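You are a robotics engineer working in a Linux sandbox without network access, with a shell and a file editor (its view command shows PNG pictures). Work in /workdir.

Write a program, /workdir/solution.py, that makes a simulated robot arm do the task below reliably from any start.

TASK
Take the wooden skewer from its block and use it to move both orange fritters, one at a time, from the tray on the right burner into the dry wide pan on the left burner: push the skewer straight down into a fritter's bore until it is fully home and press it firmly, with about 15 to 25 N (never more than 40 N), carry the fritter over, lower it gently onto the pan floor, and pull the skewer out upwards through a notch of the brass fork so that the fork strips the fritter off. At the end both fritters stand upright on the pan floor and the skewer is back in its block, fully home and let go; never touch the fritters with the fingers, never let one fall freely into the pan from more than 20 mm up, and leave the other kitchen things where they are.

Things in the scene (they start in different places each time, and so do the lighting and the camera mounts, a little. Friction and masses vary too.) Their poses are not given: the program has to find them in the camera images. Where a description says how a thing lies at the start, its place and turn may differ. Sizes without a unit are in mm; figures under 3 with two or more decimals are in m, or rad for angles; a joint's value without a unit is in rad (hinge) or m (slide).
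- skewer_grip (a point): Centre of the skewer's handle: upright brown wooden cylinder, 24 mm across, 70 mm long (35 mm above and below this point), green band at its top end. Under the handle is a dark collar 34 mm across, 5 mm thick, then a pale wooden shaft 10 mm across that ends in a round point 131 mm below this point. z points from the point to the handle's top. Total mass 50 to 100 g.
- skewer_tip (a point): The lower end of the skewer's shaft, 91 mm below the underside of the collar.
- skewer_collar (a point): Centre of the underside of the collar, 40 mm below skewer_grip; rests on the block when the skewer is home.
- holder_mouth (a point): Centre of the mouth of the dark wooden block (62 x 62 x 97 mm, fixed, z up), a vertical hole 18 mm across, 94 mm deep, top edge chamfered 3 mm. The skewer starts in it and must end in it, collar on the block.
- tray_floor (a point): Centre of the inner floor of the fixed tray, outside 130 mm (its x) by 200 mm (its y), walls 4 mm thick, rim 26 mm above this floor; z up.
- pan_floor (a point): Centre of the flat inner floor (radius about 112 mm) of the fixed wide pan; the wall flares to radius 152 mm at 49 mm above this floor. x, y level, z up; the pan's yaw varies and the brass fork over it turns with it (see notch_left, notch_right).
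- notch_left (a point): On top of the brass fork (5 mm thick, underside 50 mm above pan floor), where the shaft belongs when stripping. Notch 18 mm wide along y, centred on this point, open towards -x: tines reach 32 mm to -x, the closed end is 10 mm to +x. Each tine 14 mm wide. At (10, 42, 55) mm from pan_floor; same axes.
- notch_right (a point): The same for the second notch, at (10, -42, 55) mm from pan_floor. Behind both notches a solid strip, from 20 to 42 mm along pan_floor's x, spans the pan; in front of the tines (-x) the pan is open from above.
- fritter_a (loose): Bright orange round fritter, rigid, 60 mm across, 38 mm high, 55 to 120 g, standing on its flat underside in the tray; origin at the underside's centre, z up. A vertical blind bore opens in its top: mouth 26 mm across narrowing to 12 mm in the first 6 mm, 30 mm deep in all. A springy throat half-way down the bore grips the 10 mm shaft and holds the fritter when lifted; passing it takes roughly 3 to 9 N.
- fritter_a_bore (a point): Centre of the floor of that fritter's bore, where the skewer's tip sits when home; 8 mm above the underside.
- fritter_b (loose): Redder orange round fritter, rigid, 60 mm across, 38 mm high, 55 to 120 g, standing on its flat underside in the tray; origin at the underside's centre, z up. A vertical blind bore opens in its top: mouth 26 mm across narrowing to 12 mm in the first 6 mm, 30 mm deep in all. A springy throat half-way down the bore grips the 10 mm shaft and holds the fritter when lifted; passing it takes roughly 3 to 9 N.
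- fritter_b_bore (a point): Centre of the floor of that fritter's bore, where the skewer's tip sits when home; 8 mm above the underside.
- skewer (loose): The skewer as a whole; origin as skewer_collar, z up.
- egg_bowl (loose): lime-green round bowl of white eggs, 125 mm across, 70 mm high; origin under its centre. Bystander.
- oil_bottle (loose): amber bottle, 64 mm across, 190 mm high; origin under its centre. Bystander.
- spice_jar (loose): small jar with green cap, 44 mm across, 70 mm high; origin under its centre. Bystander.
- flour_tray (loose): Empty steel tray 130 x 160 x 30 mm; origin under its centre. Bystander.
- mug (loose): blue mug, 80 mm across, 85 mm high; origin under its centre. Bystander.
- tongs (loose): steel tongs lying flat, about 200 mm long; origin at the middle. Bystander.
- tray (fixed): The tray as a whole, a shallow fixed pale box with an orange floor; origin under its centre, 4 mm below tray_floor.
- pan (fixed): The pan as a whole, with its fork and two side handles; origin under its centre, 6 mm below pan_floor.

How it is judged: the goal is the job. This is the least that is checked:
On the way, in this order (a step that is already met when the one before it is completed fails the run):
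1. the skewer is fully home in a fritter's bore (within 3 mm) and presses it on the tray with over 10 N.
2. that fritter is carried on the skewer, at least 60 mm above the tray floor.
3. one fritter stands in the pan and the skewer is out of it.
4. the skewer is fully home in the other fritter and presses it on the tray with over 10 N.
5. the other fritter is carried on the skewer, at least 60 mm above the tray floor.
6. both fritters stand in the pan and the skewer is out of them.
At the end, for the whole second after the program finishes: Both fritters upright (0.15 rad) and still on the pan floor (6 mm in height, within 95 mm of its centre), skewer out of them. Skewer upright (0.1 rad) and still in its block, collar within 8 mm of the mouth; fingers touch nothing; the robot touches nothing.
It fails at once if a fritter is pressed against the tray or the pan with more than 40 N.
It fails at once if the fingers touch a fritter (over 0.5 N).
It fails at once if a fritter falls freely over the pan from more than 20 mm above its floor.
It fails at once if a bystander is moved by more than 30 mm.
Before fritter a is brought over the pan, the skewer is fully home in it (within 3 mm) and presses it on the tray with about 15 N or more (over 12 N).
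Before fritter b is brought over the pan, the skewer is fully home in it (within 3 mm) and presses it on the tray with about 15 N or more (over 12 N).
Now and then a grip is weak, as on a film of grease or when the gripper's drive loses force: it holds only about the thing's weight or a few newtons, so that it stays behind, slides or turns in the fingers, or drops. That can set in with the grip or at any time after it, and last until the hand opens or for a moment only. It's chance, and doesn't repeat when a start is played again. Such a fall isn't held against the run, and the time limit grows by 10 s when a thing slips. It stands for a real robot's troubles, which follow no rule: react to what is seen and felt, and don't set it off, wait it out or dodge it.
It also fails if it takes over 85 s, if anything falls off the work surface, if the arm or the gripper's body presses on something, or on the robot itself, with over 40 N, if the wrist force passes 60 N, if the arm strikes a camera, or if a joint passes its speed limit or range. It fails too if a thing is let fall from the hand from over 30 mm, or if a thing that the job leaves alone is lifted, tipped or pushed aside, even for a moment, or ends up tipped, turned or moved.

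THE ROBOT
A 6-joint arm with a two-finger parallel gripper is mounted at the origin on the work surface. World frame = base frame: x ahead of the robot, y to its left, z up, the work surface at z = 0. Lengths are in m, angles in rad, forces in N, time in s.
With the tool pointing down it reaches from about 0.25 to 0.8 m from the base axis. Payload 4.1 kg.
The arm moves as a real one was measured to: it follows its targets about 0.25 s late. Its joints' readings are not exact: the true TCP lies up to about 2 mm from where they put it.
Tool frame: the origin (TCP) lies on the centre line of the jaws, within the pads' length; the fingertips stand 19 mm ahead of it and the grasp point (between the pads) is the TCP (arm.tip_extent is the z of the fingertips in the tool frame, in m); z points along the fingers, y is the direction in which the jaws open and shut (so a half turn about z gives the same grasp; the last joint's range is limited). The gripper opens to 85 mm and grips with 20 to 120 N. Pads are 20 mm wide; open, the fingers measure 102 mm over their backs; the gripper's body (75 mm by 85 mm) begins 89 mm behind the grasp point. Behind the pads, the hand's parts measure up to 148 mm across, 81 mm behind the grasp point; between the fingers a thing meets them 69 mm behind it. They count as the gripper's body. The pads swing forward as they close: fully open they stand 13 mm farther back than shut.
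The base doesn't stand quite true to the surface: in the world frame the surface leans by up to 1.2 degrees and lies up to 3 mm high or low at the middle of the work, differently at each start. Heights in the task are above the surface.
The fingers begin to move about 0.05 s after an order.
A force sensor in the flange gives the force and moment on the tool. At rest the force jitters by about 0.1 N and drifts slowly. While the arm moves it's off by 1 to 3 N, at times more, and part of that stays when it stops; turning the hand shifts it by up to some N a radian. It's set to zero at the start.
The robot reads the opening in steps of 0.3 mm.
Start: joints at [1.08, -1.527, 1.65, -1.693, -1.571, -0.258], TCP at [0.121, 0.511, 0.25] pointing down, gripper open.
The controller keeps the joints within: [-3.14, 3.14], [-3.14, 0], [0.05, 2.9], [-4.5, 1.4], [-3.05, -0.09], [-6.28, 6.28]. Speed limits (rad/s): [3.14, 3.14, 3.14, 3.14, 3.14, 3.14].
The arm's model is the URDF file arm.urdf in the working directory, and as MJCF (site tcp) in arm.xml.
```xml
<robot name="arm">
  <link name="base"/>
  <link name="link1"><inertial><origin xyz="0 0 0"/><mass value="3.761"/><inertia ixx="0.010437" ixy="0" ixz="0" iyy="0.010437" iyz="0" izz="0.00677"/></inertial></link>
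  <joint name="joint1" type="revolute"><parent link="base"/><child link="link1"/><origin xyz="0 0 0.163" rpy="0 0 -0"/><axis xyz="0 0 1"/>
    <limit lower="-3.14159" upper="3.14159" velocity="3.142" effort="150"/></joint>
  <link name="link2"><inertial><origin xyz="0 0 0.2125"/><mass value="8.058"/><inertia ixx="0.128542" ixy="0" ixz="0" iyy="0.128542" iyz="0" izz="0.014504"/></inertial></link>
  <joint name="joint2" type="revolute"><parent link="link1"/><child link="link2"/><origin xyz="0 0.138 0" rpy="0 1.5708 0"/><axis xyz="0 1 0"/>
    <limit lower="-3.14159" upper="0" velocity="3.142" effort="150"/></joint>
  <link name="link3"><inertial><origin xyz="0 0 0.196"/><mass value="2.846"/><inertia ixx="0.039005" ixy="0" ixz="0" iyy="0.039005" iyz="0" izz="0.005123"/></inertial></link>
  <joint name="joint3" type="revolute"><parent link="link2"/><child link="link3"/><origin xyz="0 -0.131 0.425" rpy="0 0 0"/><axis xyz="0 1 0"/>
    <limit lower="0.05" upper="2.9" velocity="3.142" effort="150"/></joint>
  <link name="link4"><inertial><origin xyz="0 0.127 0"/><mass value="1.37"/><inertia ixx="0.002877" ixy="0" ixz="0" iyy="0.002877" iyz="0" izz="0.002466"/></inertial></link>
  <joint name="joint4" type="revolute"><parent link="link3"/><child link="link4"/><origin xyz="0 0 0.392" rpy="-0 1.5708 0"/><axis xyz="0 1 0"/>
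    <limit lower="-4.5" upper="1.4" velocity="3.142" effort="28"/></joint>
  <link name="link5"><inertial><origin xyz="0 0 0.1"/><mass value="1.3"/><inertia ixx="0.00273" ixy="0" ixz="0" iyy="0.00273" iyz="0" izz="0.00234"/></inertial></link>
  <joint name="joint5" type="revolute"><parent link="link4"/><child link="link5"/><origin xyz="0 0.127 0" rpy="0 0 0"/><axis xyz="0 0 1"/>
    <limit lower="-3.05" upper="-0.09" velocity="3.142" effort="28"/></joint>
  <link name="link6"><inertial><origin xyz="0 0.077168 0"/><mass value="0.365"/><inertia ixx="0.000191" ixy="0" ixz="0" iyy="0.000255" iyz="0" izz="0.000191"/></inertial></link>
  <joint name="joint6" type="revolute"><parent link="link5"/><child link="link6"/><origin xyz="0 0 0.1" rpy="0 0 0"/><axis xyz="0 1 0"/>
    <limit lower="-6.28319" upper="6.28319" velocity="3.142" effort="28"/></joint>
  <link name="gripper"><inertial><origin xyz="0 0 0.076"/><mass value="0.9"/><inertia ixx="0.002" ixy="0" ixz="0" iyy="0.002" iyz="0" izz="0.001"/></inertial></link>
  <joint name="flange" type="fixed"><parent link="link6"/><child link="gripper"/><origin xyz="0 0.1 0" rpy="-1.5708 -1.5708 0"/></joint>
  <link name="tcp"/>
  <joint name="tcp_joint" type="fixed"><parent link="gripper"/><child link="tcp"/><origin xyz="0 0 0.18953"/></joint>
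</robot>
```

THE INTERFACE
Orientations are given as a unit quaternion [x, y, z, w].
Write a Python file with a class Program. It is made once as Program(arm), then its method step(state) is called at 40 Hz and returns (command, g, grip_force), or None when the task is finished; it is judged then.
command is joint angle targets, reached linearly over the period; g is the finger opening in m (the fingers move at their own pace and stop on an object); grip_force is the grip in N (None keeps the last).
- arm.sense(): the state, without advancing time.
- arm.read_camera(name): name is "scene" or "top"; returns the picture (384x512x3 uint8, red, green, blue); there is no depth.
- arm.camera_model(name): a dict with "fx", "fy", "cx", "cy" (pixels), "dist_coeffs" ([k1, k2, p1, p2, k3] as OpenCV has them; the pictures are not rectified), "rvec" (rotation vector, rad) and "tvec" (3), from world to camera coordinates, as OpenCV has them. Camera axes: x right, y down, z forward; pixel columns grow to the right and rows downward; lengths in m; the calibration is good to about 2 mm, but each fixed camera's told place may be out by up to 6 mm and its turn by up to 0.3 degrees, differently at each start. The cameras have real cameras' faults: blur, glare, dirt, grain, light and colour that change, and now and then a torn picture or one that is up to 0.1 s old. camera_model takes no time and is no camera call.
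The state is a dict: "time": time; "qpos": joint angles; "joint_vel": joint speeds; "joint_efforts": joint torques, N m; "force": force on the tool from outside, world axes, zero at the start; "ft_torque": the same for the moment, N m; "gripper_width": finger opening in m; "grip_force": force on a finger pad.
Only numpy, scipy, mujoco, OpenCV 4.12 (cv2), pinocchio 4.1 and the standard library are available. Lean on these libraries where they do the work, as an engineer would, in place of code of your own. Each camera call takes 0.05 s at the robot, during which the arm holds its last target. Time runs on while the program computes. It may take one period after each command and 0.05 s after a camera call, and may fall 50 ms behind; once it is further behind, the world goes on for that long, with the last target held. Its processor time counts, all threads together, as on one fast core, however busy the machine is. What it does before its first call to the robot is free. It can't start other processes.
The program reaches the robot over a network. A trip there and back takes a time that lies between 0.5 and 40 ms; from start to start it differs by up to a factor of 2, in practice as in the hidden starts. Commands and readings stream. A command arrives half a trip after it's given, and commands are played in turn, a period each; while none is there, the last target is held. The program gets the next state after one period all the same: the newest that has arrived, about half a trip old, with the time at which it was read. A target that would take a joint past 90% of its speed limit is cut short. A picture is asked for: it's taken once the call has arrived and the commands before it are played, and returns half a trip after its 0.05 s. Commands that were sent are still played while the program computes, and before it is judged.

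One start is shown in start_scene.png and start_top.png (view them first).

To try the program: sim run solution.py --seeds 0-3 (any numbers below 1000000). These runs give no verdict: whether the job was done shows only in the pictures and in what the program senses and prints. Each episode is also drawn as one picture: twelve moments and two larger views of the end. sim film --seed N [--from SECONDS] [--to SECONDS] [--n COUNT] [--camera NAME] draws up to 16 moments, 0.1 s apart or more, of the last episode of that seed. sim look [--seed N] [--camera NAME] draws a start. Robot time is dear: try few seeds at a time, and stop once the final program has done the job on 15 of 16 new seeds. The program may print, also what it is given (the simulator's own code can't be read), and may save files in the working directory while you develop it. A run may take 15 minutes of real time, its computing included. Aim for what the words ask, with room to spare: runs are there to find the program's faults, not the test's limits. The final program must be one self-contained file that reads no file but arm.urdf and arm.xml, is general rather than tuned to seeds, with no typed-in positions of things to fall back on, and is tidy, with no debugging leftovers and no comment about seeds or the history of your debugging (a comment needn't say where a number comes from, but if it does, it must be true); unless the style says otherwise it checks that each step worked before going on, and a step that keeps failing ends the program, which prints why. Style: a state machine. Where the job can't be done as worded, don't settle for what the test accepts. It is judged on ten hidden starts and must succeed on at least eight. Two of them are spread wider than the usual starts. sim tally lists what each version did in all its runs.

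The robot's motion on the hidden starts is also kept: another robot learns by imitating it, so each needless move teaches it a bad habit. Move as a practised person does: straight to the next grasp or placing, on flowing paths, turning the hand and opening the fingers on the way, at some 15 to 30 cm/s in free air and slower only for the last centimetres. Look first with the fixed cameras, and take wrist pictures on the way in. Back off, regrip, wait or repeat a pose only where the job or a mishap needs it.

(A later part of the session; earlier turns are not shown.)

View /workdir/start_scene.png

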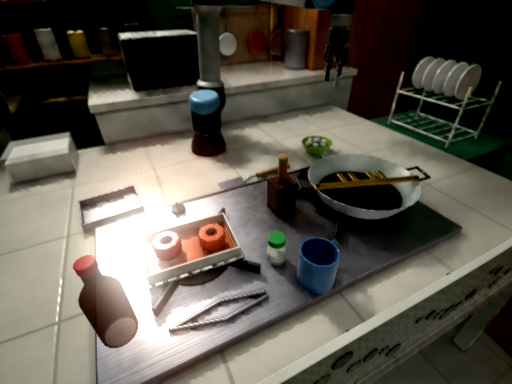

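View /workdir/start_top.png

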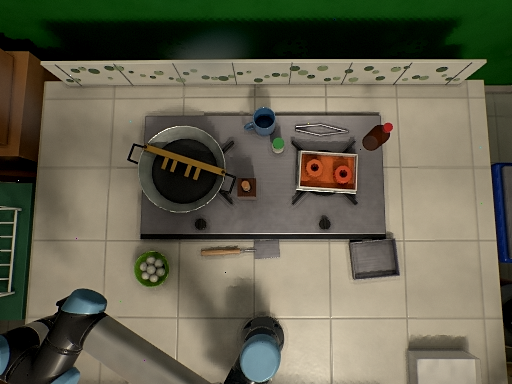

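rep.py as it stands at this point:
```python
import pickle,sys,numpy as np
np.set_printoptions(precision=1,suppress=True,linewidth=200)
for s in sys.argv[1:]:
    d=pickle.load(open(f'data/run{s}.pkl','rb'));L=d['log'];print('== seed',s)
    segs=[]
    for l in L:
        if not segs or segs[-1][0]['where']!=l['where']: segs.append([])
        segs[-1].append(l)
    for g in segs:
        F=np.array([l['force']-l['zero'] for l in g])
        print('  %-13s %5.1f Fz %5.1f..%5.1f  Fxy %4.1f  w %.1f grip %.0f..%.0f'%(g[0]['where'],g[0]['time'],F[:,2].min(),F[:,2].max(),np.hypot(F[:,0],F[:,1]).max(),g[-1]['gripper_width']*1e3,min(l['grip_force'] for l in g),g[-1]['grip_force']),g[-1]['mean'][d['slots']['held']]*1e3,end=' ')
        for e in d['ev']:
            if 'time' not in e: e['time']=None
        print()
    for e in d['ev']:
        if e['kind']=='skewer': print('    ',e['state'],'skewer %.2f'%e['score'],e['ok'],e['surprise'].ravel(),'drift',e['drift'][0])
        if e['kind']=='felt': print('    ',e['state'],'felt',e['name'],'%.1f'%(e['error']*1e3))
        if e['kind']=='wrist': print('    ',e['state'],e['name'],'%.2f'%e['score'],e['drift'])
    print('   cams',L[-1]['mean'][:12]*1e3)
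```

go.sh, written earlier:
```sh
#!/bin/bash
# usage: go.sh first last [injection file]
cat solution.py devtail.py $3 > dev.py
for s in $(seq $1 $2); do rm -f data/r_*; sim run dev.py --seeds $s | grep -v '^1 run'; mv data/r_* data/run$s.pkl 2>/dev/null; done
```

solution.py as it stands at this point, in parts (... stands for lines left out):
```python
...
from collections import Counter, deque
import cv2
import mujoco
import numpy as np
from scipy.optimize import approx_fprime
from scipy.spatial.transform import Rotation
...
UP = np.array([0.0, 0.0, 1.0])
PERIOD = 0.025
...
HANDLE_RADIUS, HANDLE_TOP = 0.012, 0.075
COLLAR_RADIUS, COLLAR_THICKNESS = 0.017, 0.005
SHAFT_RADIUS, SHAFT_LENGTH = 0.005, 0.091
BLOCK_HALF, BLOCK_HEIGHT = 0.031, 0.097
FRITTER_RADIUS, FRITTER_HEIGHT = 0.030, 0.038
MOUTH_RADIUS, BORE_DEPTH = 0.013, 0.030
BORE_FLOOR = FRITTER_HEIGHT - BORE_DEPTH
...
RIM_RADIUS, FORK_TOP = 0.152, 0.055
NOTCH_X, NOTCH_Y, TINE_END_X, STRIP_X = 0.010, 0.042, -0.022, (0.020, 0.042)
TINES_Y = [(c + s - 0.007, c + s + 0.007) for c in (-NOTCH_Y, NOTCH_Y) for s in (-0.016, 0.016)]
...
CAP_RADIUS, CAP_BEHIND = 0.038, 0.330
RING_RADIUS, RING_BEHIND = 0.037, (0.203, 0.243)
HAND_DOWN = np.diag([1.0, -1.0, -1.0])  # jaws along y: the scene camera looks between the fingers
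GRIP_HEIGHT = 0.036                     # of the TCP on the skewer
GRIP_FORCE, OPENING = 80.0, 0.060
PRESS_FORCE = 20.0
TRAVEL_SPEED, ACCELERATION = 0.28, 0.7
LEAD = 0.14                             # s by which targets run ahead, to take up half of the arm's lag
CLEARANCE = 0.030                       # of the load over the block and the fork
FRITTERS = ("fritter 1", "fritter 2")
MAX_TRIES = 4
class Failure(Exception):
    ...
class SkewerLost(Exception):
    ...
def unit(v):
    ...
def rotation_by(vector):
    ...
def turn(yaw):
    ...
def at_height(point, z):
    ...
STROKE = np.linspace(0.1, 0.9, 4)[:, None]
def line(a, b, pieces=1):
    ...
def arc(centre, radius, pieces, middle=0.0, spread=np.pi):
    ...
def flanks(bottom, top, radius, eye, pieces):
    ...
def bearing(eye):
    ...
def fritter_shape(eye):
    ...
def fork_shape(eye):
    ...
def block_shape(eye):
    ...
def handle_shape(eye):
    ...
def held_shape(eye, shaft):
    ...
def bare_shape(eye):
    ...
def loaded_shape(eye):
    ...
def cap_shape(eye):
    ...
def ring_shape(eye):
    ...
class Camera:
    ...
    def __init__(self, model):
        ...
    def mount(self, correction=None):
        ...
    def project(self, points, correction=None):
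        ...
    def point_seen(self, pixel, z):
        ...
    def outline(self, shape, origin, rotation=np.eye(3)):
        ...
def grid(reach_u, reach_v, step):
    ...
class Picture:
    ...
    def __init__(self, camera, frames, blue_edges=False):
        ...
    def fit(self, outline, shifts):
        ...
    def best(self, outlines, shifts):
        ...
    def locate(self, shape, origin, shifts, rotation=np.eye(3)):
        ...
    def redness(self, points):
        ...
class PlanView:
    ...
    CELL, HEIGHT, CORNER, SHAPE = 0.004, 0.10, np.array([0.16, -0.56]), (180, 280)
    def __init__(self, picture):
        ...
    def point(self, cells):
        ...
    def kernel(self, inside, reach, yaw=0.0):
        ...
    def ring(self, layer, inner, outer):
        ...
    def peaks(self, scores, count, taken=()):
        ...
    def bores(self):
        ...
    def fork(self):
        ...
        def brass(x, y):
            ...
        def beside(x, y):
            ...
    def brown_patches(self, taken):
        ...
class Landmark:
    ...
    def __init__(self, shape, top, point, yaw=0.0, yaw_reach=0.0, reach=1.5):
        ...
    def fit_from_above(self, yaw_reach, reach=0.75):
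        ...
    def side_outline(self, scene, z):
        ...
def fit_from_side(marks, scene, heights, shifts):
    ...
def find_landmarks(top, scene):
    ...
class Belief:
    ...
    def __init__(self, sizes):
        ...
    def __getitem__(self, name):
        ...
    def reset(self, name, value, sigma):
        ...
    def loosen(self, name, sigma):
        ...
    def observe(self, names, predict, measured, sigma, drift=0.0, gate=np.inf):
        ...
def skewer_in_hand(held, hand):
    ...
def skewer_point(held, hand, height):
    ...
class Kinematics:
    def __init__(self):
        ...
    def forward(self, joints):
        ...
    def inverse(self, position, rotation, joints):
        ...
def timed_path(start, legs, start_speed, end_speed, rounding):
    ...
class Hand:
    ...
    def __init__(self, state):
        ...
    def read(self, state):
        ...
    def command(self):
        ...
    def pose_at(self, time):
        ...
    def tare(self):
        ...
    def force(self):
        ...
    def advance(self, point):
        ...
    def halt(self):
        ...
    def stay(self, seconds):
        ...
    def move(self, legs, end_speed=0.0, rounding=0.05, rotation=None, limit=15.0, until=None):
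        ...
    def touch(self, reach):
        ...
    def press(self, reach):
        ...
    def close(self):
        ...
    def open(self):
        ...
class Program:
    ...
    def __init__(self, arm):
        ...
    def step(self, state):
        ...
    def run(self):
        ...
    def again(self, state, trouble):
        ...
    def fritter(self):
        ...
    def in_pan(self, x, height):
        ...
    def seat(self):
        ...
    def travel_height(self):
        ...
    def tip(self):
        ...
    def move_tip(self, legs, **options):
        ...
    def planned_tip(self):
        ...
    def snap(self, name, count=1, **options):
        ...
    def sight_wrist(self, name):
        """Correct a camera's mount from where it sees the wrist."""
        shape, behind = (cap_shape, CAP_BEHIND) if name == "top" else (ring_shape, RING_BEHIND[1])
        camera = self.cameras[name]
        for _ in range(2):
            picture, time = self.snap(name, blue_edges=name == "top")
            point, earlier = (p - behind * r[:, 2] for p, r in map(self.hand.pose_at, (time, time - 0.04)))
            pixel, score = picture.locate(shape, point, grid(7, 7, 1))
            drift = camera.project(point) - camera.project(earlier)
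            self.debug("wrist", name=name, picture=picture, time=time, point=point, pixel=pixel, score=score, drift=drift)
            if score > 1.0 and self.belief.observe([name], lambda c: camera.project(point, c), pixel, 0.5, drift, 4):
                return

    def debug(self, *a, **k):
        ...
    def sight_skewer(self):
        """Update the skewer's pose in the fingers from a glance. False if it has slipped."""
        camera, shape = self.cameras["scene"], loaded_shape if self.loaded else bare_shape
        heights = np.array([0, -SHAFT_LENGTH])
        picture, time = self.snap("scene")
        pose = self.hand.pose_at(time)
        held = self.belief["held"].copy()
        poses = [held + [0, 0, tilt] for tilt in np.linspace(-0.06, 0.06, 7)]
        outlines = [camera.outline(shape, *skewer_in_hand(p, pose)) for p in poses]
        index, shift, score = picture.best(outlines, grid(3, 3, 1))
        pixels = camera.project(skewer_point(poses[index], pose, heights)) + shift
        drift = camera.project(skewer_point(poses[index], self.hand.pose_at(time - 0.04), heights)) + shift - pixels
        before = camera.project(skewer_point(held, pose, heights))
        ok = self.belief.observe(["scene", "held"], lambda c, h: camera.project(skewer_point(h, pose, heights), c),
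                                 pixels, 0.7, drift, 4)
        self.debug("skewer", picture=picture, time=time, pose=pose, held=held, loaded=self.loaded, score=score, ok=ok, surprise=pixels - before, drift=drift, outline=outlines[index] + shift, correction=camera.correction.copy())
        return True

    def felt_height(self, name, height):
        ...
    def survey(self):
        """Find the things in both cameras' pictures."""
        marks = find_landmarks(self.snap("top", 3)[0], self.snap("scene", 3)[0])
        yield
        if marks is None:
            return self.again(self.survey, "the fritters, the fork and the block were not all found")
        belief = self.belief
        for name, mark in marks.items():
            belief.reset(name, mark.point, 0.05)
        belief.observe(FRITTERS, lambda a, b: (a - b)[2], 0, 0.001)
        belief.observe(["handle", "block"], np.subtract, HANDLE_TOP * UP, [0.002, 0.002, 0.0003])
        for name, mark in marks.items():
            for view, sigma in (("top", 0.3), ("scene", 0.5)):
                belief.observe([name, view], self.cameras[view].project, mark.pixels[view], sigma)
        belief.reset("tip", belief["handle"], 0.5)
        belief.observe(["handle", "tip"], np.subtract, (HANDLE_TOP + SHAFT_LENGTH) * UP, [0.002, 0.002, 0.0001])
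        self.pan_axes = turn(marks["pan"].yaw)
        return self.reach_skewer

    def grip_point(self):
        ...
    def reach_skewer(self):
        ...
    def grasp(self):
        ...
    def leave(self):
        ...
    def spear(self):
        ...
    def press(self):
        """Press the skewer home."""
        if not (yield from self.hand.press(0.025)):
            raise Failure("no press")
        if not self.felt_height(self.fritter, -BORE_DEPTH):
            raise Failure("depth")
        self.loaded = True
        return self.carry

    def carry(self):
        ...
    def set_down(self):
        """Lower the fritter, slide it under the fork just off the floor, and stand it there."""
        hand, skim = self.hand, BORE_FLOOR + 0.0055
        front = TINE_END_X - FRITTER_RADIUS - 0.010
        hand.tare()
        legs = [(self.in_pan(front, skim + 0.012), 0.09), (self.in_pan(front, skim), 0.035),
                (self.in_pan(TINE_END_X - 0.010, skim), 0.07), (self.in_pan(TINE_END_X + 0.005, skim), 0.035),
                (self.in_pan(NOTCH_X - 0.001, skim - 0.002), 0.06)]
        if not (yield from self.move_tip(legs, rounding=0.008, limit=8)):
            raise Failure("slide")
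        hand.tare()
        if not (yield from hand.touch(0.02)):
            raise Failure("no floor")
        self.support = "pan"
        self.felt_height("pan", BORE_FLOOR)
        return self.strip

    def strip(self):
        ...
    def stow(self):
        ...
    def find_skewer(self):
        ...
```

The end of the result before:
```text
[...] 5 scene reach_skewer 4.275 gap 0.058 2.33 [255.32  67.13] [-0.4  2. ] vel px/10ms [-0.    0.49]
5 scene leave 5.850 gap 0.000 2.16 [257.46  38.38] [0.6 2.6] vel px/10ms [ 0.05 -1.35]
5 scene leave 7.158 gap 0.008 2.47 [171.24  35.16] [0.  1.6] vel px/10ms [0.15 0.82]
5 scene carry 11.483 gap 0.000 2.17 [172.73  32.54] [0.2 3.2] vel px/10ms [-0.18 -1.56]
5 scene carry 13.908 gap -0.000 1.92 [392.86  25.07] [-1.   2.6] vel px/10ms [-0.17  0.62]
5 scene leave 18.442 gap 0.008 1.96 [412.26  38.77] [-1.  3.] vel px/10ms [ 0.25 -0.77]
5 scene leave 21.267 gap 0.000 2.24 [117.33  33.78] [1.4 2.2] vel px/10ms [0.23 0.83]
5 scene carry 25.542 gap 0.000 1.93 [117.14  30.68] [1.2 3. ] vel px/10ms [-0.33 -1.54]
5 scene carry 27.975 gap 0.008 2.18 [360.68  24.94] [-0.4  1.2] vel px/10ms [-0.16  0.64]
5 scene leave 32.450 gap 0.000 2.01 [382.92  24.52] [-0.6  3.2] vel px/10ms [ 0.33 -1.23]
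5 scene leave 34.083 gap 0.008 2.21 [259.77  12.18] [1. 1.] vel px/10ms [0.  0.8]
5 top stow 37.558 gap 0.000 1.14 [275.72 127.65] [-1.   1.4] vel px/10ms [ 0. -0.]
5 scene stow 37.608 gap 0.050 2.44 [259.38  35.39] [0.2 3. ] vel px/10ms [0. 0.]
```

```bash
cd /workdir; python - <<'E'
s=open('solution.py').read()
def rep(a,b):
    global s
    assert s.count(a)==1,a
    s=s.replace(a,b)
rep('''        for name, mark in marks.items():
            belief.reset(name, mark.point, 0.05)
''','''        del marks["handle"]
        for name, mark in marks.items():
            belief.reset(name, mark.point, 0.05)
''')
rep('''        belief.observe(["handle", "block"], np.subtract, HANDLE_TOP * UP, [0.002, 0.002, 0.0003])
''','')
rep('''        belief.reset("tip", belief["handle"], 0.5)
        belief.observe(["handle", "tip"], np.subtract, (HANDLE_TOP + SHAFT_LENGTH) * UP, [0.002, 0.002, 0.0001])
''','''        for name, height in (("handle", HANDLE_TOP), ("tip", -SHAFT_LENGTH)):
            belief.reset(name, belief["block"], 0.5)
            belief.observe([name, "block"], np.subtract, height * UP, [0.001, 0.001, 0.0003])
''')
rep('''        ok = self.belief.observe(["scene", "held"], lambda c, h: camera.project(skewer_point(h, pose, heights), c),
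                                 pixels, 0.7, drift, 4)
''','''        ok = True
''')
rep("np.linspace(-0.06, 0.06, 7)","[0]")
rep("score > 1.0 and","score > 0.75 and")
rep('''        self.loaded = True
''','''        self.loaded = True
        self.snap("top")
''')
rep('''        self.felt_height("pan", BORE_FLOOR)
''','''        self.belief.loosen("pan", [0, 0, 0.002])
        self.felt_height("pan", BORE_FLOOR)
        self.snap("top")
''')
open('solution.py','w').write(s)
E
./go.sh 0 3; ./go.sh 6 9; python rep.py 0 1 2 3 6 7 8 9
```

```text
seed 0: ran (38.65 s, 0.76 s of it while the program computed)
  peaks (forces smoothed over 0.04 s; joint_speed as a share of its limit): {'wrist_N': 18.7, 'joint_speed': 0.23}
  printed:
    Done: both fritters are in the pan and the skewer is in its block.
seed 0 drawn, picture: /workdir/pics/film_24_0.png
seed 1: ran (23.6 s, 0.62 s of it while the program computed)
  peaks (forces smoothed over 0.04 s; joint_speed as a share of its limit): {'wrist_N': 18.45, 'joint_speed': 0.22}
  printed:
    Stopped: missed bore.
seed 1 drawn, picture: /workdir/pics/film_25_1.png
seed 2: ran (38.3 s, 0.71 s of it while the program computed)
  peaks (forces smoothed over 0.04 s; joint_speed as a share of its limit): {'wrist_N': 18.78, 'joint_speed': 0.22}
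  printed:
    Done: both fritters are in the pan and the skewer is in its block.
seed 2 drawn, picture: /workdir/pics/film_26_2.png
seed 3: ran (38.68 s, 0.79 s of it while the program computed)
  peaks (forces smoothed over 0.04 s; joint_speed as a share of its limit): {'wrist_N': 18.63, 'joint_speed': 0.24}
  printed:
    Done: both fritters are in the pan and the skewer is in its block.
seed 3 drawn, picture: /workdir/pics/film_27_3.png
seed 6: ran (38.29 s, 0.62 s of it while the program computed)
  peaks (forces smoothed over 0.04 s; joint_speed as a share of its limit): {'wrist_N': 18.66, 'joint_speed': 0.25}
  printed:
    Done: both fritters are in the pan and the skewer is in its block.
seed 6 drawn, picture: /workdir/pics/film_28_6.png
seed 7: ran (14.56 s, 0.63 s of it while the program computed)
  peaks (forces smoothed over 0.04 s; joint_speed as a share of its limit): {'wrist_N': 19.01, 'joint_speed': 0.25}
  printed:
    Stopped: depth.
seed 7 drawn, picture: /workdir/pics/film_29_7.png
seed 8: ran (23.77 s, 0.73 s of it while the program computed)
  peaks (forces smoothed over 0.04 s; joint_speed as a share of its limit): {'wrist_N': 18.51, 'joint_speed': 0.22}
  printed:
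    Stopped: missed bore.
seed 8 drawn, picture: /workdir/pics/film_30_8.png
seed 9: ran (37.78 s, 0.63 s of it while the program computed)
  peaks (forces smoothed over 0.04 s; joint_speed as a share of its limit): {'wrist_N': 18.48, 'joint_speed': 0.23}
  printed:
    Done: both fritters are in the pan and the skewer is in its block.
seed 9 drawn, picture: /workdir/pics/film_31_9.png
== seed 0
  survey          0.0 Fz   0.0..  0.0  Fxy  0.0  w 85.4 grip 0..0 [0. 0. 0.] 
  reach_skewer    1.0 Fz  -1.4..  1.3  Fxy  7.6  w 60.1 grip 0..0 [0. 0. 0.] 
  grasp           4.1 Fz  -0.8..  1.7  Fxy  0.9  w 22.4 grip 0..42 [0. 0. 0.] 
  leave           5.1 Fz  -3.7..  1.4  Fxy  1.6  w 21.2 grip 76..78 [-0.1 35.7 -0.4] 
  spear           7.1 Fz  -2.3..  4.1  Fxy  1.3  w 21.2 grip 78..78 [-0.1 35.7 -0.4] 
  press           9.2 Fz   2.2.. 18.9  Fxy  3.5  w 21.2 grip 78..80 [-0.1 35.7 -0.4] 
  carry          10.7 Fz  -2.8.. 19.2  Fxy  3.5  w 21.2 grip 78..78 [-0.1 35.6 -0.3] 
  set_down       13.7 Fz  -0.7..  3.0  Fxy  1.2  w 21.2 grip 78..79 [-0.1 35.6 -0.3] 
  strip          17.1 Fz  -3.5..  7.9  Fxy  1.4  w 21.2 grip 79..79 [-0.1 35.3 -0.4] 
  leave          18.0 Fz  -1.6..  1.9  Fxy  2.3  w 21.2 grip 79..79 [-0.1 35.3 -0.4] 
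  spear          20.9 Fz  -0.5..  3.2  Fxy  2.1  w 21.2 grip 79..79 [-0.1 35.3 -0.4] 
  press          22.9 Fz   1.7.. 18.9  Fxy  3.6  w 21.2 grip 79..81 [-0.1 35.3 -0.4] 
  carry          24.7 Fz  -3.2.. 19.1  Fxy  3.4  w 21.2 grip 79..79 [-0.1 35.2 -0.4] 
  set_down       27.7 Fz  -0.8..  2.9  Fxy  1.1  w 21.2 grip 79..79 [-0.1 35.2 -0.4] 
  strip          30.7 Fz  -2.8..  7.6  Fxy  0.9  w 21.2 grip 79..80 [-0.1 35.2 -0.4] 
  leave          31.7 Fz  -1.7..  1.9  Fxy  1.7  w 21.2 grip 80..80 [-0.1 35.2 -0.4] 
  stow           33.5 Fz  -1.7..  9.6  Fxy  2.5  w 60.1 grip 0..0 [-0.1 35.2 -0.4] 
  -              37.2 Fz   0.6..  0.6  Fxy  0.5  w 60.1 grip 0..0 [-0.6 35.6 -0.4] 
     reach_skewer top 1.17 [-0.   0.6]
     reach_skewer scene 2.10 [0.  2.3]
     leave skewer 2.33 True [-0.8 -1.6 -0.8 -1.6] drift [-0.   2.9]
     leave skewer 2.35 True [-1.  -0.8 -1.  -0.8] drift [-0.4 -1.8]
     press felt fritter 1 -0.4
     carry skewer 2.12 True [-1.  -1.2 -1.  -1.2] drift [0.4 3.1]
     carry skewer 1.51 True [ 0.  -0.4  0.  -0.4] drift [ 0.5 -1.7]
     set_down felt pan -3.3
     leave skewer 1.95 True [-0.6  0.4 -0.6  0.4] drift [-0.6  1.9]
     leave skewer 1.87 True [-1.2  0.2 -1.2  0.2] drift [-0.6 -1.8]
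     press felt fritter 2 -0.6
     carry skewer 1.63 True [-1.6 -0.6 -1.6 -0.6] drift [0.8 3.4]
     carry skewer 2.12 True [-0.6  0.  -0.6  0. ] drift [ 0.4 -1.7]
     set_down felt pan -1.2
     leave skewer 2.19 True [-0.6  0.2 -0.6  0.2] drift [-0.7  2.9]
     leave skewer 2.77 True [-0.8 -0.2 -0.8 -0.2] drift [-0.  -1.8]
     stow felt block 0.2
     stow top 1.15 [-0.  -0.1]
     stow scene 2.38 [-0.  -0.1]
   cams [-1.1 -1.3  0.5  0.7 -0.4 -0.2  0.5  1.8 -1.8  0.2  0.6  0.8]
== seed 1
  survey          0.0 Fz   0.0..  0.0  Fxy  0.0  w 85.4 grip 0..0 [0. 0. 0.] 
  reach_skewer    0.9 Fz  -1.1..  2.0  Fxy  5.3  w 60.1 grip 0..0 [0. 0. 0.] 
  grasp           4.1 Fz  -0.4..  2.3  Fxy  0.9  w 22.4 grip 0..47 [0. 0. 0.] 
  leave           5.0 Fz  -3.4..  0.3  Fxy  2.2  w 21.7 grip 78..78 [-0.2 35.7 -0.3] 
  spear           7.0 Fz  -1.8..  7.6  Fxy  3.7  w 21.7 grip 78..79 [-0.2 35.7 -0.3] 
  press           9.1 Fz   1.6.. 18.9  Fxy  2.9  w 21.7 grip 78..80 [-0.2 35.7 -0.3] 
  carry          10.7 Fz  -2.4.. 19.4  Fxy  3.0  w 21.7 grip 78..78 [-0.1 35.6 -0.3] 
  set_down       13.7 Fz  -0.7..  2.6  Fxy  1.1  w 21.7 grip 78..79 [-0.1 35.6 -0.3] 
  strip          17.1 Fz  -2.3..  7.4  Fxy  3.3  w 21.7 grip 78..80 [-0.1 35.4 -0.3] 
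  leave          18.0 Fz  -1.4..  1.9  Fxy  2.3  w 21.7 grip 80..80 [-0.1 35.4 -0.3] 
  spear          21.1 Fz  -0.8.. 10.0  Fxy  2.1  w 21.7 grip 80..81 [-0.1 35.4 -0.3] 
  -              22.3 Fz   8.3..  8.3  Fxy  2.6  w 21.7 grip 80..80 [-0.1 35.4 -0.3] 
     reach_skewer top 1.07 [-0.1  0.6]
     reach_skewer scene 1.95 [0.  2.4]
     leave skewer 2.08 True [-1.4 -0.6 -1.4 -0.6] drift [-0.  3.]
     leave skewer 2.26 True [-1.8 -2.4 -1.8 -2.4] drift [-0.4 -1.9]
     press felt fritter 1 -0.3
     carry skewer 1.93 True [-1.4 -0.8 -1.4 -0.8] drift [0.5 3.3]
     carry skewer 2.19 True [-0.8 -0.6 -0.8 -0.6] drift [ 0.3 -1.6]
     set_down felt pan -3.6
     leave skewer 2.28 True [-0.8 -0.2 -0.8 -0.2] drift [-0.6  2.2]
     leave skewer 2.42 True [-1.4 -0.4 -1.4 -0.4] drift [-0.7 -2. ]
   cams [ 4.  -7.5  1.1  2.   1.8  0.5  0.5  0.4  2.7  0.9 -0.8  0.3]
== seed 2
  survey          0.0 Fz   0.0..  0.0  Fxy  0.0  w 85.4 grip 0..0 [0. 0. 0.] 
  reach_skewer    1.0 Fz  -1.5..  2.0  Fxy  2.8  w 60.1 grip 0..0 [0. 0. 0.] 
  grasp           4.2 Fz  -0.5..  1.9  Fxy  2.0  w 22.4 grip 0..46 [0. 0. 0.] 
  leave           5.2 Fz  -3.6..  0.7  Fxy  2.8  w 21.4 grip 78..79 [-0.1 35.8 -0.4] 
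  spear           7.1 Fz  -2.1..  3.9  Fxy  1.9  w 21.4 grip 79..79 [-0.1 35.8 -0.4] 
  press           9.2 Fz   1.5.. 19.0  Fxy  4.2  w 21.4 grip 79..80 [-0.1 35.8 -0.4] 
  carry          11.0 Fz  -2.7.. 19.3  Fxy  4.4  w 21.4 grip 78..79 [-0.1 35.1 -0.4] 
  set_down       13.8 Fz  -0.7..  2.7  Fxy  1.2  w 21.4 grip 79..79 [-0.1 35.1 -0.4] 
  strip          17.0 Fz  -2.4..  6.7  Fxy  1.1  w 21.4 grip 79..80 [-0.1 35.  -0.4] 
  leave          17.9 Fz  -1.6..  1.3  Fxy  2.8  w 21.4 grip 80..80 [-0.1 35.  -0.4] 
  spear          20.8 Fz  -0.3..  3.8  Fxy  1.2  w 21.4 grip 80..80 [-0.1 35.  -0.4] 
  press          22.8 Fz   1.7.. 18.6  Fxy  4.2  w 21.4 grip 80..81 [-0.1 35.  -0.4] 
  carry          24.5 Fz  -2.5.. 18.9  Fxy  4.1  w 21.4 grip 79..79 [-0.1 34.7 -0.4] 
  set_down       27.4 Fz  -0.7..  2.8  Fxy  1.6  w 21.4 grip 79..80 [-0.1 34.7 -0.4] 
  strip          30.5 Fz  -2.4..  7.1  Fxy  0.9  w 21.4 grip 79..80 [-0.1 34.7 -0.4] 
  leave          31.4 Fz  -1.3..  1.3  Fxy  2.8  w 21.4 grip 80..80 [-0.1 34.7 -0.4] 
  stow           33.2 Fz  -3.0..  8.0  Fxy  5.1  w 60.1 grip 0..0 [-0.1 34.7 -0.4] 
  -              36.8 Fz  -1.5.. -1.5  Fxy  3.7  w 60.1 grip 0..0 [-0.4 30.4 -0.4] 
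     reach_skewer top 1.44 [-0.2  0.7]
     reach_skewer scene 2.34 [0.  2.5]
     leave skewer 2.38 True [-1.6 -1.6 -1.6 -1.6] drift [-0.  3.]
     leave skewer 2.28 True [-0.6 -1.2 -0.6 -1.2] drift [-0.4 -1.8]
     press felt fritter 1 -1.7
     carry skewer 2.15 True [-0.6 -1.4 -0.6 -1.4] drift [0.4 3.2]
     carry skewer 2.21 True [-0.4 -0.6 -0.4 -0.6] drift [ 0.4 -1.7]
     set_down felt pan -2.2
     leave skewer 2.19 True [-0.6 -0.8 -0.6 -0.8] drift [-0.6  2. ]
     leave skewer 2.48 True [-0.4 -0.6 -0.4 -0.6] drift [-0.6 -1.8]
     press felt fritter 2 -1.5
     carry skewer 2.20 True [-0.2 -0.6 -0.2 -0.6] drift [0.8 3.2]
     carry skewer 2.28 True [-0.6 -1.  -0.6 -1. ] drift [ 0.4 -1.7]
     set_down felt pan -1.5
     leave skewer 2.16 True [-0.8 -0.8 -0.8 -0.8] drift [-0.7  3. ]
     leave skewer 2.54 True [-1.2 -1.  -1.2 -1. ] drift [-0.  -1.9]
     stow felt block 0.3
     stow top 1.42 [ 0.  -0.1]
     stow scene 2.64 [-0.  -0.1]
   cams [-2.4 -3.1 -1.1 -0.6 -0.7  0.3  0.7 -1.   6.   0.7 -1.7 -0.1]
== seed 3
  survey          0.0 Fz   0.0..  0.0  Fxy  0.0  w 85.4 grip 0..0 [0. 0. 0.] 
  reach_skewer    0.9 Fz  -1.8..  1.3  Fxy  2.7  w 60.1 grip 0..0 [0. 0. 0.] 
  grasp           4.0 Fz  -0.7..  1.8  Fxy  1.3  w 22.4 grip 0..47 [0. 0. 0.] 
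  leave           4.9 Fz  -3.7..  0.3  Fxy  1.7  w 21.7 grip 78..78 [-0.1 35.7 -0.3] 
  spear           7.0 Fz  -2.5..  3.2  Fxy  1.2  w 21.7 grip 78..78 [-0.1 35.7 -0.3] 
  press           9.0 Fz   1.8.. 19.0  Fxy  4.7  w 21.7 grip 78..80 [-0.1 35.7 -0.3] 
  carry          11.0 Fz  -2.7.. 19.4  Fxy  4.6  w 21.7 grip 78..78 [-0.1 34.4 -0.3] 
  set_down       14.0 Fz  -0.9..  3.6  Fxy  1.1  w 21.7 grip 78..79 [-0.1 34.4 -0.3] 
  strip          17.0 Fz  -1.7..  8.7  Fxy  1.6  w 21.7 grip 79..80 [-0.1 34.3 -0.3] 
  leave          17.9 Fz  -1.1..  1.8  Fxy  2.2  w 21.7 grip 80..80 [-0.1 34.3 -0.3] 
  spear          20.9 Fz  -0.4..  2.9  Fxy  1.0  w 21.7 grip 80..80 [-0.1 34.3 -0.3] 
  press          22.9 Fz   0.6.. 18.9  Fxy  4.7  w 21.7 grip 80..82 [-0.1 34.3 -0.3] 
  carry          24.8 Fz  -3.4.. 19.4  Fxy  4.5  w 21.7 grip 80..80 [-0.1 33.9 -0.3] 
  set_down       27.7 Fz  -1.0..  3.4  Fxy  1.4  w 21.7 grip 80..80 [-0.1 33.9 -0.3] 
  strip          30.6 Fz  -1.2..  7.8  Fxy  0.9  w 21.7 grip 80..81 [-0.1 33.9 -0.3] 
  leave          31.5 Fz  -2.2..  1.9  Fxy  2.2  w 21.7 grip 81..81 [-0.1 33.9 -0.3] 
  stow           33.5 Fz  -1.2..  9.2  Fxy  2.6  w 60.1 grip 0..0 [-0.1 33.9 -0.3] 
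  -              37.1 Fz   0.6..  0.6  Fxy  0.9  w 60.1 grip 0..0 [-0.6 29.9 -0.3] 
     reach_skewer top 1.37 [-0.1  0.5]
     reach_skewer scene 2.33 [0.1 2.2]
     leave skewer 2.09 True [-0.8 -1.4 -0.8 -1.4] drift [0.  2.8]
     leave skewer 2.02 True [-0.6 -2.2 -0.6 -2.2] drift [-0.4 -1.8]
     press felt fritter 1 -3.0
     carry skewer 2.06 True [-0.6 -1.6 -0.6 -1.6] drift [0.5 3.1]
     carry skewer 2.03 True [-0.6  0.2 -0.6  0.2] drift [ 0.4 -1.6]
     set_down felt pan -1.5
     leave skewer 2.07 True [-0.8 -0.6 -0.8 -0.6] drift [-0.5  1.8]
     leave skewer 2.17 True [-0.8 -1.4 -0.8 -1.4] drift [-0.6 -1.7]
     press felt fritter 2 -1.9
     carry skewer 1.89 True [-0.4 -1.  -0.4 -1. ] drift [0.8 3.1]
     carry skewer 2.04 True [-0.4 -2.2 -0.4 -2.2] drift [ 0.3 -1.6]
     set_down felt pan -0.4
     leave skewer 2.17 True [-1.  -0.2 -1.  -0.2] drift [-0.6  2.9]
     leave skewer 2.35 True [-1.2 -1.  -1.2 -1. ] drift [-0.1 -1.7]
     stow felt block 0.4
     stow top 1.38 [-0.  -0.1]
     stow scene 2.40 [-0.  -0.1]
   cams [ 0.7 -0.6 -0.2 -1.9  0.7  0.2  0.4 -0.4  5.7  0.2 -2.  -0.2]
== seed 6
  survey          0.0 Fz   0.0..  0.0  Fxy  0.0  w 85.4 grip 0..0 [0. 0. 0.] 
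  reach_skewer    1.0 Fz  -1.7..  1.5  Fxy  5.0  w 60.1 grip 0..0 [0. 0. 0.] 
  grasp           3.9 Fz  -0.2..  3.1  Fxy  1.9  w 22.4 grip 0..44 [0. 0. 0.] 
  leave           4.8 Fz  -4.7..  1.0  Fxy  2.1  w 21.4 grip 78..78 [-0.2 35.8 -0.4] 
  spear           7.1 Fz  -2.2..  8.1  Fxy  3.6  w 21.4 grip 78..79 [-0.2 35.8 -0.4] 
  press           9.1 Fz   0.9.. 18.8  Fxy  4.1  w 21.4 grip 79..80 [-0.2 35.8 -0.4] 
  carry          10.8 Fz  -2.8.. 18.7  Fxy  4.1  w 21.4 grip 78..78 [-0.2 35.3 -0.4] 
  set_down       13.8 Fz  -0.9..  2.0  Fxy  4.5  w 21.4 grip 78..79 [-0.2 35.3 -0.4] 
  strip          16.9 Fz  -3.2..  7.4  Fxy  2.7  w 21.4 grip 78..80 [-0.2 35.2 -0.4] 
  leave          17.8 Fz  -1.1..  2.7  Fxy  3.3  w 21.4 grip 80..80 [-0.2 35.2 -0.4] 
  spear          20.8 Fz  -0.1..  6.2  Fxy  3.2  w 21.4 grip 80..80 [-0.2 35.2 -0.4] 
  press          22.8 Fz   0.8.. 18.9  Fxy  2.9  w 21.4 grip 80..82 [-0.2 35.2 -0.4] 
  carry          24.4 Fz  -3.2.. 19.2  Fxy  2.8  w 21.4 grip 80..80 [-0.2 35.2 -0.4] 
  set_down       27.4 Fz  -1.2..  1.7  Fxy  5.1  w 21.4 grip 80..80 [-0.2 35.2 -0.4] 
  strip          30.3 Fz  -3.5..  7.0  Fxy  3.1  w 21.4 grip 80..81 [-0.2 35.2 -0.4] 
  leave          31.2 Fz  -1.3..  2.7  Fxy  3.4  w 21.4 grip 81..81 [-0.2 35.2 -0.4] 
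  stow           33.2 Fz  -2.9.. 10.0  Fxy  3.9  w 60.1 grip 0..0 [-0.2 35.2 -0.4] 
  -              36.9 Fz  -1.0.. -1.0  Fxy  2.2  w 60.1 grip 0..0 [ 0.1 32.8 -0.4] 
     reach_skewer top 1.33 [-0.   0.2]
     reach_skewer scene 2.40 [0.1 2. ]
     leave skewer 1.68 True [-1.4  0.6 -1.4  0.6] drift [0.1 2.8]
     leave skewer 2.47 True [-1.2 -0.6 -1.2 -0.6] drift [-0.4 -1.8]
     press felt fritter 1 -1.0
     carry skewer 1.75 True [-1.4 -1.  -1.4 -1. ] drift [0.5 3.3]
     carry skewer 2.25 True [-1.2  0.4 -1.2  0.4] drift [ 0.4 -1.6]
     set_down felt pan -1.3
     leave skewer 2.25 True [-1.2 -0.6 -1.2 -0.6] drift [-0.5  2.1]
     leave skewer 2.22 True [-1.2  0.2 -1.2  0.2] drift [-0.6 -1.9]
     press felt fritter 2 -0.0
     carry skewer 1.90 True [-1.4 -1.  -1.4 -1. ] drift [0.8 3.4]
     carry skewer 1.93 True [-1.  -0.8 -1.  -0.8] drift [ 0.3 -1.7]
     set_down felt pan -0.3
     leave skewer 2.01 True [-1.2 -0.6 -1.2 -0.6] drift [-0.6  2.9]
     leave skewer 1.52 True [-1.4 -0.8 -1.4 -0.8] drift [-0.1 -1.7]
     stow felt block 0.2
     stow top 1.35 [-0.  0.]
     stow scene 2.50 [-0.  -0.1]
   cams [ 4.2 -1.8 -0.4 -0.7  1.6 -0.3  0.8 -1.   3.2  0.8 -1.1  0.1]
== seed 7
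  survey          0.0 Fz   0.0..  0.0  Fxy  0.0  w 85.4 grip 0..0 [0. 0. 0.] 
  reach_skewer    1.0 Fz  -1.7..  2.1  Fxy  3.6  w 60.1 grip 0..0 [0. 0. 0.] 
  grasp           3.9 Fz  -0.8..  2.8  Fxy  1.0  w 22.4 grip 0..47 [0. 0. 0.] 
  leave           4.8 Fz  -4.0..  1.1  Fxy  1.7  w 23.2 grip 20..20 [-0.2 35.7 -0.4] 
  spear           6.9 Fz  -2.5..  0.9  Fxy  0.9  w 23.2 grip 20..20 [-0.2 35.7 -0.4] 
  press           8.9 Fz   0.0.. 19.1  Fxy  4.2  w 21.9 grip 20..80 [-0.2 35.7 -0.4] 
  -              13.3 Fz  19.2.. 19.2  Fxy  4.0  w 21.9 grip 80..80 [-0.2 35.7 -0.4] 
     reach_skewer top 1.37 [0.  0.4]
     reach_skewer scene 2.15 [0.1 2.1]
     leave skewer 2.16 True [ 0.  -1.4  0.  -1.4] drift [0.1 2.8]
     leave skewer 2.27 True [-0.2 -2.2 -0.2 -2.2] drift [-0.3 -1.9]
     press felt fritter 1 -15.2
   cams [ 3.9 -0.7  0.  -2.2  2.4 -0.3  1.3  1.4  0.6  1.9 -0.9  1. ]
== seed 8
  survey          0.0 Fz   0.0..  0.0  Fxy  0.0  w 85.4 grip 0..0 [0. 0. 0.] 
  reach_skewer    1.1 Fz  -1.7..  1.2  Fxy  6.0  w 60.1 grip 0..0 [0. 0. 0.] 
  grasp           3.9 Fz  -0.4..  1.8  Fxy  1.7  w 22.4 grip 0..51 [0. 0. 0.] 
  leave           4.8 Fz  -3.0..  0.3  Fxy  1.9  w 21.9 grip 78..78 [-0.1 35.7 -0.3] 
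  spear           7.1 Fz  -2.0.. 10.3  Fxy  5.0  w 21.9 grip 78..78 [-0.1 35.7 -0.3] 
  press           9.2 Fz   1.2.. 18.9  Fxy  3.7  w 21.9 grip 78..80 [-0.1 35.7 -0.3] 
  carry          11.3 Fz  -2.9.. 19.3  Fxy  3.7  w 21.9 grip 78..78 [-0.1 34.2 -0.3] 
  set_down       14.4 Fz  -1.3..  3.3  Fxy  1.5  w 21.9 grip 78..79 [-0.1 34.2 -0.3] 
  strip          17.3 Fz  -2.3..  7.5  Fxy  0.9  w 21.9 grip 78..79 [-0.1 34.1 -0.3] 
  leave          18.2 Fz  -1.4..  1.9  Fxy  2.3  w 21.9 grip 79..79 [-0.1 34.1 -0.3] 
  spear          21.3 Fz  -0.4.. 10.5  Fxy  3.0  w 21.9 grip 79..80 [-0.1 34.1 -0.3] 
  -              22.5 Fz  13.7.. 13.7  Fxy  3.4  w 21.9 grip 80..80 [-0.1 34.1 -0.3] 
     reach_skewer top 1.42 [0.  0.4]
     reach_skewer scene 2.71 [-0.  2.]
     leave skewer 2.08 True [-1.  -1.8 -1.  -1.8] drift [-0.1  2.8]
     leave skewer 2.45 True [-2.  -2.6 -2.  -2.6] drift [-0.4 -1.9]
     press felt fritter 1 -3.2
     carry skewer 2.18 True [-2.  -2.2 -2.  -2.2] drift [0.4 3.3]
     carry skewer 2.02 True [ 0.4 -0.8  0.4 -0.8] drift [ 0.3 -1.6]
     set_down felt pan -0.4
     leave skewer 2.09 True [ 0.8 -1.   0.8 -1. ] drift [-0.5  2.1]
     leave skewer 2.40 True [-2.2 -1.6 -2.2 -1.6] drift [-0.6 -1.8]
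   cams [ 1.9  1.1 -1.2 -0.4 -0.1 -0.   1.  -1.9  4.2 -1.3 -0.9 -0.4]
== seed 9
  survey          0.0 Fz   0.0..  0.0  Fxy  0.0  w 85.4 grip 0..0 [0. 0. 0.] 
  reach_skewer    1.0 Fz  -1.1..  1.6  Fxy  3.9  w 60.1 grip 0..0 [0. 0. 0.] 
  grasp           3.8 Fz  -0.3..  1.9  Fxy  1.3  w 22.4 grip 0..42 [0. 0. 0.] 
  leave           4.8 Fz  -3.7..  1.0  Fxy  2.7  w 21.2 grip 77..79 [-0.1 35.7 -0.3] 
  spear           7.0 Fz  -2.2..  4.1  Fxy  2.3  w 21.2 grip 79..79 [-0.1 35.7 -0.3] 
  press           9.0 Fz   1.1.. 18.6  Fxy  3.1  w 21.2 grip 79..81 [-0.1 35.7 -0.3] 
  carry          10.5 Fz  -2.9.. 19.4  Fxy  3.2  w 21.2 grip 78..79 [-0.1 35.6 -0.3] 
  set_down       13.4 Fz  -1.1..  3.1  Fxy  5.1  w 21.2 grip 78..79 [-0.1 35.6 -0.3] 
  strip          16.8 Fz  -2.8..  7.8  Fxy  3.0  w 21.2 grip 78..79 [-0.1 35.3 -0.3] 
  leave          17.7 Fz  -1.4..  2.0  Fxy  2.5  w 21.2 grip 79..79 [-0.1 35.3 -0.3] 
  spear          20.6 Fz  -0.2..  3.4  Fxy  2.0  w 21.2 grip 79..80 [-0.1 35.3 -0.3] 
  press          22.6 Fz   1.2.. 18.7  Fxy  2.5  w 21.2 grip 79..81 [-0.1 35.3 -0.3] 
  carry          24.2 Fz  -2.9.. 18.9  Fxy  2.5  w 21.2 grip 79..79 [-0.1 35.3 -0.3] 
  set_down       27.1 Fz  -1.1..  2.9  Fxy  3.6  w 21.2 grip 79..79 [-0.1 35.3 -0.3] 
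  strip          29.9 Fz  -2.5..  7.7  Fxy  2.3  w 21.2 grip 79..80 [-0.1 35.3 -0.3] 
  leave          30.8 Fz  -1.0..  2.1  Fxy  2.1  w 21.2 grip 80..80 [-0.1 35.3 -0.3] 
  stow           32.7 Fz  -1.4.. 10.8  Fxy  4.4  w 60.1 grip 0..0 [-0.1 35.3 -0.3] 
  -              36.4 Fz   0.7..  0.7  Fxy  0.5  w 60.1 grip 0..0 [-0.7 32.9 -0.4] 
     reach_skewer top 1.25 [0.  0.4]
     reach_skewer scene 2.62 [0.  2.2]
     leave skewer 2.71 True [-1.6 -0.6 -1.6 -0.6] drift [-0.   2.8]
     leave skewer 2.56 True [-1.  -0.2 -1.  -0.2] drift [-0.4 -1.9]
     press felt fritter 1 -0.3
     carry skewer 2.30 True [-1.  -0.4 -1.  -0.4] drift [0.5 3.3]
     carry skewer 2.65 True [-1.6 -0.2 -1.6 -0.2] drift [ 0.4 -1.7]
     set_down felt pan -3.4
     leave skewer 2.35 True [-1.6 -0.4 -1.6 -0.4] drift [-0.6  2.5]
     leave skewer 2.29 True [-0.6 -0.6 -0.6 -0.6] drift [-0.7 -2. ]
     press felt fritter 2 -0.1
     carry skewer 2.01 True [-0.4 -0.6 -0.4 -0.6] drift [0.9 3.5]
     carry skewer 2.01 True [-1.8  0.2 -1.8  0.2] drift [ 0.3 -1.7]
     set_down felt pan -0.1
     leave skewer 2.03 True [-2.  -0.8 -2.  -0.8] drift [-0.7  3.2]
     leave skewer 3.00 True [-1.6 -0.2 -1.6 -0.2] drift [-0.1 -1.8]
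     stow felt block 0.2
     stow top 1.27 [-0. -0.]
     stow scene 2.69 [-0.  -0.1]
   cams [-2.8 -4.2 -1.1 -0.  -0.5 -0.3  0.9 -0.   3.3  1.3 -1.5  0.7]
```

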